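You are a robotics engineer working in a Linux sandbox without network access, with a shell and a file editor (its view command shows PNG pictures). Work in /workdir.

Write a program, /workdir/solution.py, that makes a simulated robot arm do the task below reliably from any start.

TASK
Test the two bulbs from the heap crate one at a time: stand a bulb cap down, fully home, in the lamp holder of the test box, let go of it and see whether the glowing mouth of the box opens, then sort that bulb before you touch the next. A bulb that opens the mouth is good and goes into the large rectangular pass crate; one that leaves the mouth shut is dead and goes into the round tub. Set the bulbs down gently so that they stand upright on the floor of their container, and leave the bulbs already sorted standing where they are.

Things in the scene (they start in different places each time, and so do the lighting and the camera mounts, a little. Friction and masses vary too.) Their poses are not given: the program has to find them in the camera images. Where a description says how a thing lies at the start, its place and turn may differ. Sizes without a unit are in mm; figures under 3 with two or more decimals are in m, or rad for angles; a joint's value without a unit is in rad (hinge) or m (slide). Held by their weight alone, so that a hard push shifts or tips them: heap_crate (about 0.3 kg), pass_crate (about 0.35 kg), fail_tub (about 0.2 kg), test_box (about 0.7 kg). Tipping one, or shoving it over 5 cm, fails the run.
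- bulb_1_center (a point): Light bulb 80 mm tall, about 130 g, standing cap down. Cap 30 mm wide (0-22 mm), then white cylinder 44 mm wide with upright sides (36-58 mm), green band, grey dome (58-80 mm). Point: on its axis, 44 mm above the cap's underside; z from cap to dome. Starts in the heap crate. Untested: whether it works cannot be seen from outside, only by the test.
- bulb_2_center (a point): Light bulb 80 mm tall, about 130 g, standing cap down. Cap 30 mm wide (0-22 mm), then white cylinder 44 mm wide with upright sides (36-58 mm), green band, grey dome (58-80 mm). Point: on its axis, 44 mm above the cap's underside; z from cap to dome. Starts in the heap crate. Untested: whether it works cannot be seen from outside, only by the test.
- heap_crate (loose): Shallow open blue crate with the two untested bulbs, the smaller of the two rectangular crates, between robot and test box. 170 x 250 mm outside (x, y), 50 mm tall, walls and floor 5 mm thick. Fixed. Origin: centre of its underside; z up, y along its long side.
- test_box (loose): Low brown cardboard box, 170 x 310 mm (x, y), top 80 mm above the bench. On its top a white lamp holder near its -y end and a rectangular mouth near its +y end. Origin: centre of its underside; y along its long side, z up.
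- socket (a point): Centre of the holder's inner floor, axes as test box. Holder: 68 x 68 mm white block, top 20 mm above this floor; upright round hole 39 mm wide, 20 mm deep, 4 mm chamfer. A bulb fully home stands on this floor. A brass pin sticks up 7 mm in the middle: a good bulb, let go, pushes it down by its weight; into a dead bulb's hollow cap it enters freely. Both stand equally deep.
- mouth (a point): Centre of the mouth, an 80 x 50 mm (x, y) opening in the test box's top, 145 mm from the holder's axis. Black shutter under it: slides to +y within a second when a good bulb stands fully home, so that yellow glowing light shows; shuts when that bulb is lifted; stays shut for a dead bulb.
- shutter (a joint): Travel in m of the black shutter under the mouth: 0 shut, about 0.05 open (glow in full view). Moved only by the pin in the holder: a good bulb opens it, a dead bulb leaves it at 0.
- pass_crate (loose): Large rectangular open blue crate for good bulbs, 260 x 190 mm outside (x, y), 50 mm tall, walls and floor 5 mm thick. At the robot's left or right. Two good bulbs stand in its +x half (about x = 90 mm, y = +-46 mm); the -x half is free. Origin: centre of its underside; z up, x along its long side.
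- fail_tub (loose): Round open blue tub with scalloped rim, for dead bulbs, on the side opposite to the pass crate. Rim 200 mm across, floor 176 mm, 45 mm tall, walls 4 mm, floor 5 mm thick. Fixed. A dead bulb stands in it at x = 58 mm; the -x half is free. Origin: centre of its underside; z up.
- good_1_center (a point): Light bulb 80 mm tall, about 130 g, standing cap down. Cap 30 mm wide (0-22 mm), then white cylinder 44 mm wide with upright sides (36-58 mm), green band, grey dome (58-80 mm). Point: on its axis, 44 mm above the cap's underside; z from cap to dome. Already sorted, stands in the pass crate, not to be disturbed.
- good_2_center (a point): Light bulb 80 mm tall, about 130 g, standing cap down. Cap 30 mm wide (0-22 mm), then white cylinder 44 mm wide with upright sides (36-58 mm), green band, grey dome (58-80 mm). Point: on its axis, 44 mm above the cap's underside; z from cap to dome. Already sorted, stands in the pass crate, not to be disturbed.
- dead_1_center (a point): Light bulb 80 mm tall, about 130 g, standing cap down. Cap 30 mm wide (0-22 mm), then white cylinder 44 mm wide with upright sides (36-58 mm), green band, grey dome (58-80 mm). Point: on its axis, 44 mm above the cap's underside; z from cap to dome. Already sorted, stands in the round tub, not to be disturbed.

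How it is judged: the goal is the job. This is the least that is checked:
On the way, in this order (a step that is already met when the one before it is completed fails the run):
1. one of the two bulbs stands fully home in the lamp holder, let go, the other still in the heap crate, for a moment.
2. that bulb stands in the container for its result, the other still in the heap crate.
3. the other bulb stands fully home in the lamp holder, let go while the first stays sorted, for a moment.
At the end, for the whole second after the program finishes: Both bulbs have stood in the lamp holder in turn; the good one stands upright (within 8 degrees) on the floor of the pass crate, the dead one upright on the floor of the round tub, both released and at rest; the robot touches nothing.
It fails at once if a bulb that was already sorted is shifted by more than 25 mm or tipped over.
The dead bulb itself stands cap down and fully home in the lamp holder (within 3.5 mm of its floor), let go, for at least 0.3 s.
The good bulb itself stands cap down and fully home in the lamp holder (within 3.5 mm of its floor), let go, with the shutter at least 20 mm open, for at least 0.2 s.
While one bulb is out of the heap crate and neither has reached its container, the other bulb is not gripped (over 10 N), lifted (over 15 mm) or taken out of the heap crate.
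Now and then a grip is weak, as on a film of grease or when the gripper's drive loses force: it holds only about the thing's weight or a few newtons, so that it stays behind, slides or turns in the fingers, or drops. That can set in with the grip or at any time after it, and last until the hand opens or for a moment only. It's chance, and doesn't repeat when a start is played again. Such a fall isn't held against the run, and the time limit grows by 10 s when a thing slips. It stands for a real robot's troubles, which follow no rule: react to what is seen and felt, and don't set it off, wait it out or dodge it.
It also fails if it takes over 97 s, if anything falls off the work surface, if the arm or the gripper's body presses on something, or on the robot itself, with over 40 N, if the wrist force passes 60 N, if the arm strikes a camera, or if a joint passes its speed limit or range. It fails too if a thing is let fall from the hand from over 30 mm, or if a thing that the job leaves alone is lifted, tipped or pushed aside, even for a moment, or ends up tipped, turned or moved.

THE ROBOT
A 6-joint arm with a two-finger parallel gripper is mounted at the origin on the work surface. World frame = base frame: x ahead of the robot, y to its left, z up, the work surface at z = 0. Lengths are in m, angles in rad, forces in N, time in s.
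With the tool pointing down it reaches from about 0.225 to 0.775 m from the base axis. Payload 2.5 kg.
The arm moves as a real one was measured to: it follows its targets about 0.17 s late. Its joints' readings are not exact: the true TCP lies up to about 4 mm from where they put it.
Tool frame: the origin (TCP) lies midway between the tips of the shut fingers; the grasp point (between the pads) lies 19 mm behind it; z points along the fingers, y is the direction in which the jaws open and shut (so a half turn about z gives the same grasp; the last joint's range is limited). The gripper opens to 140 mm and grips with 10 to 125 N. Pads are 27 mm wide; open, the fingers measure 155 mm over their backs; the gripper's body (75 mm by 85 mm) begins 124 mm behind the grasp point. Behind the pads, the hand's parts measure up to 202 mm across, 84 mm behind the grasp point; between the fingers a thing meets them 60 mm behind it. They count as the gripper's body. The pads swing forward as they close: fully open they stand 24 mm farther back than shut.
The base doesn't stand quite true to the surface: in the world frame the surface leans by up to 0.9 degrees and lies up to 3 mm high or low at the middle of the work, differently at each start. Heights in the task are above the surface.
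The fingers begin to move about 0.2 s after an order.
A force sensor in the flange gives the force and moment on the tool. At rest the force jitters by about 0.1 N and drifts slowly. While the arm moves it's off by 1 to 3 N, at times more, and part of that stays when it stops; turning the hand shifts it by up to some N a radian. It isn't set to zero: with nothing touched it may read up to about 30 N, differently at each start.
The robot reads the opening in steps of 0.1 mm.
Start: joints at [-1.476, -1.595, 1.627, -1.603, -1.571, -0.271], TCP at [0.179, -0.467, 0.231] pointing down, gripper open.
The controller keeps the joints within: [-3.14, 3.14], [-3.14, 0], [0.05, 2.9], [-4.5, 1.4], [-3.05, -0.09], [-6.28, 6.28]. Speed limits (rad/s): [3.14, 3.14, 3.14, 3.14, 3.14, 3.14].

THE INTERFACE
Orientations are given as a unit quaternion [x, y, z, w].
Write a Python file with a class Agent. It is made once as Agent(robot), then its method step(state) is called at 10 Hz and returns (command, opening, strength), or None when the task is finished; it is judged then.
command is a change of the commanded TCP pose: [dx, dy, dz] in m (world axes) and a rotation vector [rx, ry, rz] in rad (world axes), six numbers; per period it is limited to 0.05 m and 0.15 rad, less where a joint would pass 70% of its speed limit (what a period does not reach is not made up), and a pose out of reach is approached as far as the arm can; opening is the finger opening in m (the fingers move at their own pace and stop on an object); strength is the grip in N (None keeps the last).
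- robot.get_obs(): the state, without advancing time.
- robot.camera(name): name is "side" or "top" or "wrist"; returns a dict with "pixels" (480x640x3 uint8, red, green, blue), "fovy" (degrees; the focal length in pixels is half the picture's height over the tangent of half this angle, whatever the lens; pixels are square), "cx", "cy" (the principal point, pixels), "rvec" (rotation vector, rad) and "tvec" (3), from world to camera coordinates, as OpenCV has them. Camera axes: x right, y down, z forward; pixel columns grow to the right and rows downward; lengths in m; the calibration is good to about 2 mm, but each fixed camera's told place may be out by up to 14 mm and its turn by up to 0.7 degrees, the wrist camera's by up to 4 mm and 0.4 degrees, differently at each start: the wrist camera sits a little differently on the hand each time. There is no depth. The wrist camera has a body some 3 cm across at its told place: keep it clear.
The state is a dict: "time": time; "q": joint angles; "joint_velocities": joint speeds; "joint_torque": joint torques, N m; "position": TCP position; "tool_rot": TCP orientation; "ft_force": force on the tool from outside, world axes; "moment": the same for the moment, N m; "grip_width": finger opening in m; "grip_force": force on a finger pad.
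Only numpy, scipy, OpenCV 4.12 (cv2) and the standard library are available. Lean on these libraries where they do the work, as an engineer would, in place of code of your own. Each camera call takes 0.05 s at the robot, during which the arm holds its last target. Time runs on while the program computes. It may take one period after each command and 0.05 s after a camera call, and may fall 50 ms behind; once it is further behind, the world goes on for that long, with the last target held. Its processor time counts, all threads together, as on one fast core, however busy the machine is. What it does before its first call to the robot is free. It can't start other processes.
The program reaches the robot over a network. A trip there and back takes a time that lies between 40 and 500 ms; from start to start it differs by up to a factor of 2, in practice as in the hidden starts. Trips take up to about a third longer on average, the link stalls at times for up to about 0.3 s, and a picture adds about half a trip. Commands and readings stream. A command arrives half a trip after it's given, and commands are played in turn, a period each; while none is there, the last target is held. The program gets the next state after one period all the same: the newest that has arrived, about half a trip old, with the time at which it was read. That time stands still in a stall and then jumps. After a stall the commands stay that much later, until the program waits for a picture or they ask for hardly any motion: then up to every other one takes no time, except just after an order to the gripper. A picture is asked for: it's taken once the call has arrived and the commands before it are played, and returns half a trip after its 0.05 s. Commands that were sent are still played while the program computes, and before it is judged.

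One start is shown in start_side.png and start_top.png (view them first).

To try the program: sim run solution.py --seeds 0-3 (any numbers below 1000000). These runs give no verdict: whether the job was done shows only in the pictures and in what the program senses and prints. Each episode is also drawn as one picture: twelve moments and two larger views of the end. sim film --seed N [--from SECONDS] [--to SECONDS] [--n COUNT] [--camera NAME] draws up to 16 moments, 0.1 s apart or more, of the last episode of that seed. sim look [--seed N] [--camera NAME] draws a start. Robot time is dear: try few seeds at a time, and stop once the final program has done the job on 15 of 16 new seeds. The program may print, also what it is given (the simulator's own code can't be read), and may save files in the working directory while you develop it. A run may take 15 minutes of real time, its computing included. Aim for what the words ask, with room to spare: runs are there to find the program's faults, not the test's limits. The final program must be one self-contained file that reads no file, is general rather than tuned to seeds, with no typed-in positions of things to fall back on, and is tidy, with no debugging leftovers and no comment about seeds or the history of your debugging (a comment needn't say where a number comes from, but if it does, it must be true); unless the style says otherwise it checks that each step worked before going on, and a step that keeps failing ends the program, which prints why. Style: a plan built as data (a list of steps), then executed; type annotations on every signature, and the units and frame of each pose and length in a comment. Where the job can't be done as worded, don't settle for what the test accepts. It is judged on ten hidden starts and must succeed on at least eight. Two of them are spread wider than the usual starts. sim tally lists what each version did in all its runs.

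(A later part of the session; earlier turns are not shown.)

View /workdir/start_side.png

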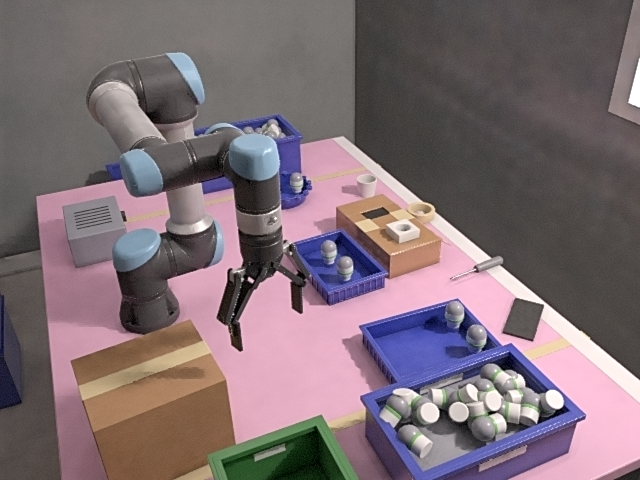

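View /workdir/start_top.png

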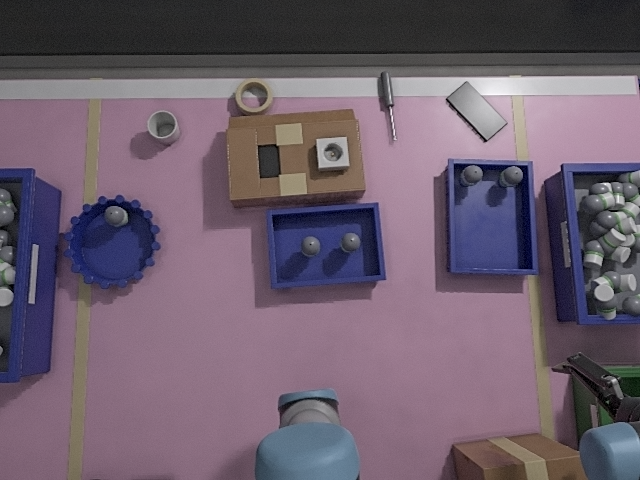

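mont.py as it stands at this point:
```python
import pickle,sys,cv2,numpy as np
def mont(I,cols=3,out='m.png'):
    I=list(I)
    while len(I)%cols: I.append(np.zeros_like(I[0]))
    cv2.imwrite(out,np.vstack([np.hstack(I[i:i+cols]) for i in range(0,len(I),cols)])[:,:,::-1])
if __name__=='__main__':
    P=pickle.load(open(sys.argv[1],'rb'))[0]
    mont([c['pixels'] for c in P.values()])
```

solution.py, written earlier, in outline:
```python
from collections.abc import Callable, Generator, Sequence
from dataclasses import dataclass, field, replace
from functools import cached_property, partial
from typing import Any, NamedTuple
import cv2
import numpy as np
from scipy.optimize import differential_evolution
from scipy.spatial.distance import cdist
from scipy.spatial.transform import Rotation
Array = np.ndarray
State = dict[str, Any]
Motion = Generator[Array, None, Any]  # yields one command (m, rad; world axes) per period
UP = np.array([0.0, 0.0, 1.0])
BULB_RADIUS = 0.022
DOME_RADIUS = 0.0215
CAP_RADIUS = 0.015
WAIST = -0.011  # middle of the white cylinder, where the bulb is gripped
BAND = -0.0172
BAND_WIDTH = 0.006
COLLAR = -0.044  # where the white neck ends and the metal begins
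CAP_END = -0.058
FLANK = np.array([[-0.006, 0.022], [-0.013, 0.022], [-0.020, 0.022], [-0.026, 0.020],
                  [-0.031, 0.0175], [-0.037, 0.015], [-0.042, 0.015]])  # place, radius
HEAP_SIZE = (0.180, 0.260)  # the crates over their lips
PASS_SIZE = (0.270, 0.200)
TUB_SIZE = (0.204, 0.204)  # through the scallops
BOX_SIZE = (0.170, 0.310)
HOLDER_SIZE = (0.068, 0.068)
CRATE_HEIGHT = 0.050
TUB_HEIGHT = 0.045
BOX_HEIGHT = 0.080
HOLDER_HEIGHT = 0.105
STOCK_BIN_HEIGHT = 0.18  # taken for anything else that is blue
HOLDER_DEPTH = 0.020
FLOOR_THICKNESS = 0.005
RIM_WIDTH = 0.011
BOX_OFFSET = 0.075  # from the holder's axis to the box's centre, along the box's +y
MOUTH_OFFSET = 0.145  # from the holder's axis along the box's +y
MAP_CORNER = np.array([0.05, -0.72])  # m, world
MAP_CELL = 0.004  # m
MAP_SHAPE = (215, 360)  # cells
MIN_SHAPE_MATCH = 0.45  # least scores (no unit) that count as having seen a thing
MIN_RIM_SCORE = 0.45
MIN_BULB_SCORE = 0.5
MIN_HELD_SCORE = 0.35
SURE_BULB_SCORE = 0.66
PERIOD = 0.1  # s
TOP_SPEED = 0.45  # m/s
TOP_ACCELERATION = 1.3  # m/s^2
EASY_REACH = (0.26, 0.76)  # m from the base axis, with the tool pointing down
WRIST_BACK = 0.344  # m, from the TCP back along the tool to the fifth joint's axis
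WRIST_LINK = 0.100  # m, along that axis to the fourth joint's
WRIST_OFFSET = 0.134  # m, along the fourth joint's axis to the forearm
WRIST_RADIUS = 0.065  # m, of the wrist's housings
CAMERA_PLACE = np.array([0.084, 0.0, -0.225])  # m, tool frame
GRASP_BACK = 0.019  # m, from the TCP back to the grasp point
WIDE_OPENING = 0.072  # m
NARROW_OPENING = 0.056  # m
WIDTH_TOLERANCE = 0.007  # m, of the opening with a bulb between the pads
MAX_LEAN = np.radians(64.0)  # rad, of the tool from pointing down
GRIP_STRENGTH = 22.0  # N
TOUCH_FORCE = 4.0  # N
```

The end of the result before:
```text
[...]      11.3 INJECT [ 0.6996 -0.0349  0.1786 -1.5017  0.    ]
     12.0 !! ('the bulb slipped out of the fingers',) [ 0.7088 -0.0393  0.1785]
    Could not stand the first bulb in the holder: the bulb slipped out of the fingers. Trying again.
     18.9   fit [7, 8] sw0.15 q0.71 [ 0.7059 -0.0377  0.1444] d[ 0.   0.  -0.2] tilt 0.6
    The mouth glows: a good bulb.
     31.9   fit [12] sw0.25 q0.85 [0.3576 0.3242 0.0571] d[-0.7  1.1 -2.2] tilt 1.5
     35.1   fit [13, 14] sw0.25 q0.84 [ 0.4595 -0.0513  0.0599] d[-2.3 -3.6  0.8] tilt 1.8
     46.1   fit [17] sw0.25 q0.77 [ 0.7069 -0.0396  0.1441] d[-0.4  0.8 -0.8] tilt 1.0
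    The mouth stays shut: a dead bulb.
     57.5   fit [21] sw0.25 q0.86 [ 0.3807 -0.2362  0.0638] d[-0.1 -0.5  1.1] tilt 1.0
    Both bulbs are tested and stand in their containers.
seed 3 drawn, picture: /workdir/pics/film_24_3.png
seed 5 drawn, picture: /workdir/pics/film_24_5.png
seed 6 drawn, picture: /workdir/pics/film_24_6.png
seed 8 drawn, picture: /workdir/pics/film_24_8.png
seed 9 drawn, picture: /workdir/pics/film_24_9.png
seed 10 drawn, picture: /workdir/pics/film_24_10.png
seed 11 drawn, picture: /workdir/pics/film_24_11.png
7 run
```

```bash
cd /workdir; awk '/^seed 6/,/^seed 10/' o.txt | grep -v sw0.09 | awk '$1>30 && $1<95' | cut -c1-150; cat > t6.py <<'E'
import pickle,numpy as np
from solution import *
from mont import mont
L=lambda i,n:pickle.load(open(f'd/{i}_{n}.pkl','rb'))
I=[L(i,f'p{k}')['pixels'] for i,k in [(44099,19),(93905,14),(70465,12),(1501,21),(1501,24),(55014,12)]]
for i in (1501,55014,70465):
    v=View(L(i,'p0'));sc=survey_scene(v);im=v.rgb.clip(0,255).astype(np.uint8)
    for p in v.project(sc.obstacles(sc.bystanders)): cv2.circle(im,tuple(p.astype(int).tolist()),0,(255,255,0))
    I.append(im)
mont(I)
E
python3 t6.py
```

View /workdir/m.png

```text
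     31.2   fit [11, 12] sw0.15 q0.92 [0.6627 0.2148 0.0272] d[-0.  -0.1 -0. ] tilt 90.9
     35.5   touch 1.3s above lowest 0.0 None [ 0.6454  0.2099  0.0115 -1.2949  0.    ]
     37.0   fit [13] sw0.80 q0.90 [0.6619 0.2148 0.0473] d[-0.8  0.1 13.1] tilt 90.1
     42.7   touch 2.6s above lowest 11.0 [-1.9 -1.4 10.3] [ 0.274   0.216   0.0143 -0.9032  0.    ]
     47.2   fit [14, 15] sw0.15 q0.96 [0.2896 0.2283 0.0296] d[-0.   0.  -0.3] tilt 90.8
     51.7   touch 1.3s above lowest 0.0 None [ 0.2764  0.2177  0.0195 -2.4637  0.5236]
     53.6 !! ('no firm grip: 2.7 N at an opening of 0.043 m',) [0.2764 0.2177 0.0195]
     57.2   fit [16, 17] sw0.15 q0.96 [0.2879 0.2292 0.0296] d[-0.  -0.   0.1] tilt 90.8
     61.9   touch 1.4s above lowest 0.0 None [ 0.2742  0.218   0.021  -2.454   0.6545]
     63.4   fit [18] sw0.80 q0.92 [0.286  0.2297 0.0474] d[-1.9  0.5 10.8] tilt 90.9
     67.9   fit [19] sw0.80 q0.99 [0.4565 0.3742 0.1241] d[-5.8 -2.9 17.3] tilt 2.5
     71.9   touch 2.8s above lowest 16.0 [-0.3 -1.1  6.6] [ 0.4728  0.3803  0.0521 -2.7158 -0.9296]
     74.5   fit [20] sw0.25 q0.91 [0.4666 0.3781 0.073 ] d[4.3 1.1 2.2] tilt 0.8
     77.6   fit [21, 22] sw0.25 q0.77 [0.4873 0.0499 0.0683] d[ 3.9  1.6 -1.5] tilt 2.1
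     80.3   fit [23] sw0.80 q0.87 [0.4852 0.0507 0.0864] d[-2.1  0.8 18. ] tilt 0.4
     83.2   fit [24] sw0.80 q0.63 [ 0.6901 -0.0708  0.2131] d[ 0.2  0.3 13.7] tilt 2.6
     85.9   touch 1.9s above lowest 0.0 None [ 0.6915 -0.07    0.1239 -1.7516  0.    ]
     87.0   touch 1.1s above lowest 6.8 [-2.3 -0.1  7.1] [ 0.6915 -0.07    0.1197 -1.7516  0.    ]
     88.5   fit [25] sw0.25 q0.69 [ 0.6909 -0.0709  0.1501] d[ 1.   0.2 -1.1] tilt 0.4
     91.5   fit [27] sw0.80 q0.66 [ 0.6896 -0.0713  0.1653] d[-1.3 -0.4 15.2] tilt 2.7
     94.9   fit [28] sw0.80 q0.88 [ 0.3575 -0.3368  0.1249] d[-0.9 -0.1 18.1] tilt 2.0
     33.2   fit [12, 13] sw0.25 q0.80 [0.4703 0.0923 0.0645] d[-1.   1.5 -2.7] tilt 2.3
     35.9   fit [14] sw0.80 q0.92 [0.4713 0.0914 0.0803] d[ 1.  -0.9 15.8] tilt 1.4
     38.3   fit [15] sw0.80 q0.81 [0.6854 0.0061 0.2103] d[-0.2  0.4 13.8] tilt 2.3
     41.1   touch 2.1s above lowest 0.0 None [ 0.6849  0.0063  0.1231 -1.6763  0.    ]
     42.8   touch 1.6s above lowest 5.4 [-0.6 -0.   4. ] [ 0.6849  0.0063  0.1175 -1.6763  0.    ]
     44.4   fit [16] sw0.25 q0.75 [0.6857 0.0063 0.1455] d[ 0.2  0.7 -1.4] tilt 1.5
     47.4   fit [18] sw0.80 q0.82 [0.6865 0.0057 0.1617] d[ 0.8 -0.6 16.2] tilt 2.6
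     48.4 INJECT [ 0.6475  0.0618  0.1805 -1.6763 -0.    ]
     49.1 !! ('the bulb slipped out of the fingers',) [0.5591 0.1931 0.1808]
     57.2   fit [20, 21] sw0.15 q0.99 [0.5977 0.2608 0.0231] d[-0.  -0.   0.1] tilt 90.2
     61.2   touch 1.4s above lowest 0.0 None [ 0.6094  0.3094  0.0073 -1.8071  0.    ]
     62.6   fit [22] sw0.80 q1.05 [0.5985 0.2599 0.0441] d[ 0.8 -0.9 14. ] tilt 89.2
     69.4   touch 2.8s above lowest 7.9 [-1.3 -0.1  4.2] [0.53   0.28   0.0071 0.486  0.    ]
     74.1   fit [23, 24] sw0.15 q0.97 [0.5761 0.3059 0.0228] d[ 0. -0. -0.] tilt 91.0
     74.1 !! ('there is no room for the fingers around the bulb',) [0.5745 0.3053 0.1356]
     77.5   fit [25, 26] sw0.15 q0.97 [0.5763 0.3059 0.0235] d[ 0.1 -0.  -0.1] tilt 90.6
     82.0   touch 1.4s above lowest 0.0 None [ 0.5568  0.2957  0.0077 -2.6589  0.    ]
     83.4   fit [27] sw0.80 q0.74 [0.5668 0.2997 0.017 ] d[ -9.4  -6.2 -13.5] tilt 142.3
     88.6   touch 2.9s above lowest 7.5 [-0.3  0.   5.6] [ 0.53    0.28    0.0078 -2.6556  0.    ]
     92.5   fit [28, 29] sw0.15 q0.98 [0.5494 0.2921 0.0247] d[ 0.  -0.   0.3] tilt 88.7
     31.8   fit [11, 12] sw0.15 q0.92 [0.4741 0.2453 0.0222] d[ 0.   0.  -0.1] tilt 88.8
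     31.8   rim [0.5654 0.3701 0.05  ] [-2.7  1.6 -1.8] 0.006 q0.50
     36.2   touch 1.2s above lowest 0.0 None [ 0.5067  0.2074  0.0052 -0.8594  0.    ]
     37.8   fit [13] sw0.80 q0.74 [0.4727 0.2451 0.0016] d[ -1.3  -0.2 -27.6] tilt 140.2
     44.5   touch 3.1s above lowest 8.0 [-0.3 -0.9  6.6] [ 0.362   0.216   0.0052 -2.6036  0.    ]
     48.4   fit [14, 15] sw0.15 q0.88 [0.4034 0.241  0.0243] d[ 0.   0.1 -0.1] tilt 89.5
     48.4   rim [0.5655 0.369  0.0509] [ 0.2 -1.1  0.9] -0.007 q0.40
     53.2   touch 1.2s above lowest 0.0 None [ 0.3888  0.2325  0.014  -2.6178  0.5236]
     54.6   fit [16] sw0.80 q0.72 [0.4042 0.244  0.0433] d[ 0.7  3.  11.9] tilt 90.7
     59.2   fit [17] sw0.80 q0.88 [0.5392 0.3648 0.1181] d[-1.1 -5.3 16.4] tilt 1.0
     63.1   touch 2.7s above lowest 14.3 [-0.5 -0.8  6.2] [ 0.5453  0.3813  0.0436 -1.8324 -1.0381]
     65.6   fit [18] sw0.25 q0.70 [0.5414 0.3733 0.0617] d[ 1.   3.2 -2.4] tilt 0.9
     68.8   fit [19, 20] sw0.25 q0.69 [ 0.428  -0.0848  0.0653] d[2.  0.8 0.6] tilt 1.9
     71.4   fit [21] sw0.80 q0.70 [ 0.426  -0.0853  0.0811] d[-1.9 -0.5 15.8] tilt 1.0
     73.9   fit [22] sw0.80 q0.59 [ 0.6835 -0.0494  0.2095] d[-0.1  0.1 14.3] tilt 0.9
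     76.7   touch 1.9s above lowest 0.0 None [ 0.6857 -0.049   0.1208 -1.6462 -0.    ]
     77.8   touch 1.1s above lowest 6.9 [-0.8  0.2  6.5] [ 0.6857 -0.049   0.1167 -1.6462 -0.    ]
     79.2   fit [23] sw0.25 q0.66 [ 0.6838 -0.0493  0.1473] d[0.1 0.3 0.3] tilt 1.4
     79.2   fit [23] sw0.15 q0.66 [ 0.6838 -0.0492  0.1472] d[ 0.1 -0.  -0.1] tilt 1.3
     82.9   fit [25] sw0.80 q0.63 [ 0.682  -0.0494  0.1617] d[-1.8 -0.2 14.5] tilt 0.9
     85.8   fit [26] sw0.80 q0.69 [ 0.5167 -0.3705  0.118 ] d[-0.2  0.1 16.2] tilt 0.9
     88.8   touch 2.2s above lowest 18.5 [0.1 0.4 4.6] [ 0.5185 -0.3719  0.0378 -2.4316 -0.    ]
     90.3   fit [27] sw0.25 q0.70 [ 0.517  -0.3697  0.0683] d[ 0.   0.8 -0. ] tilt 1.6
```

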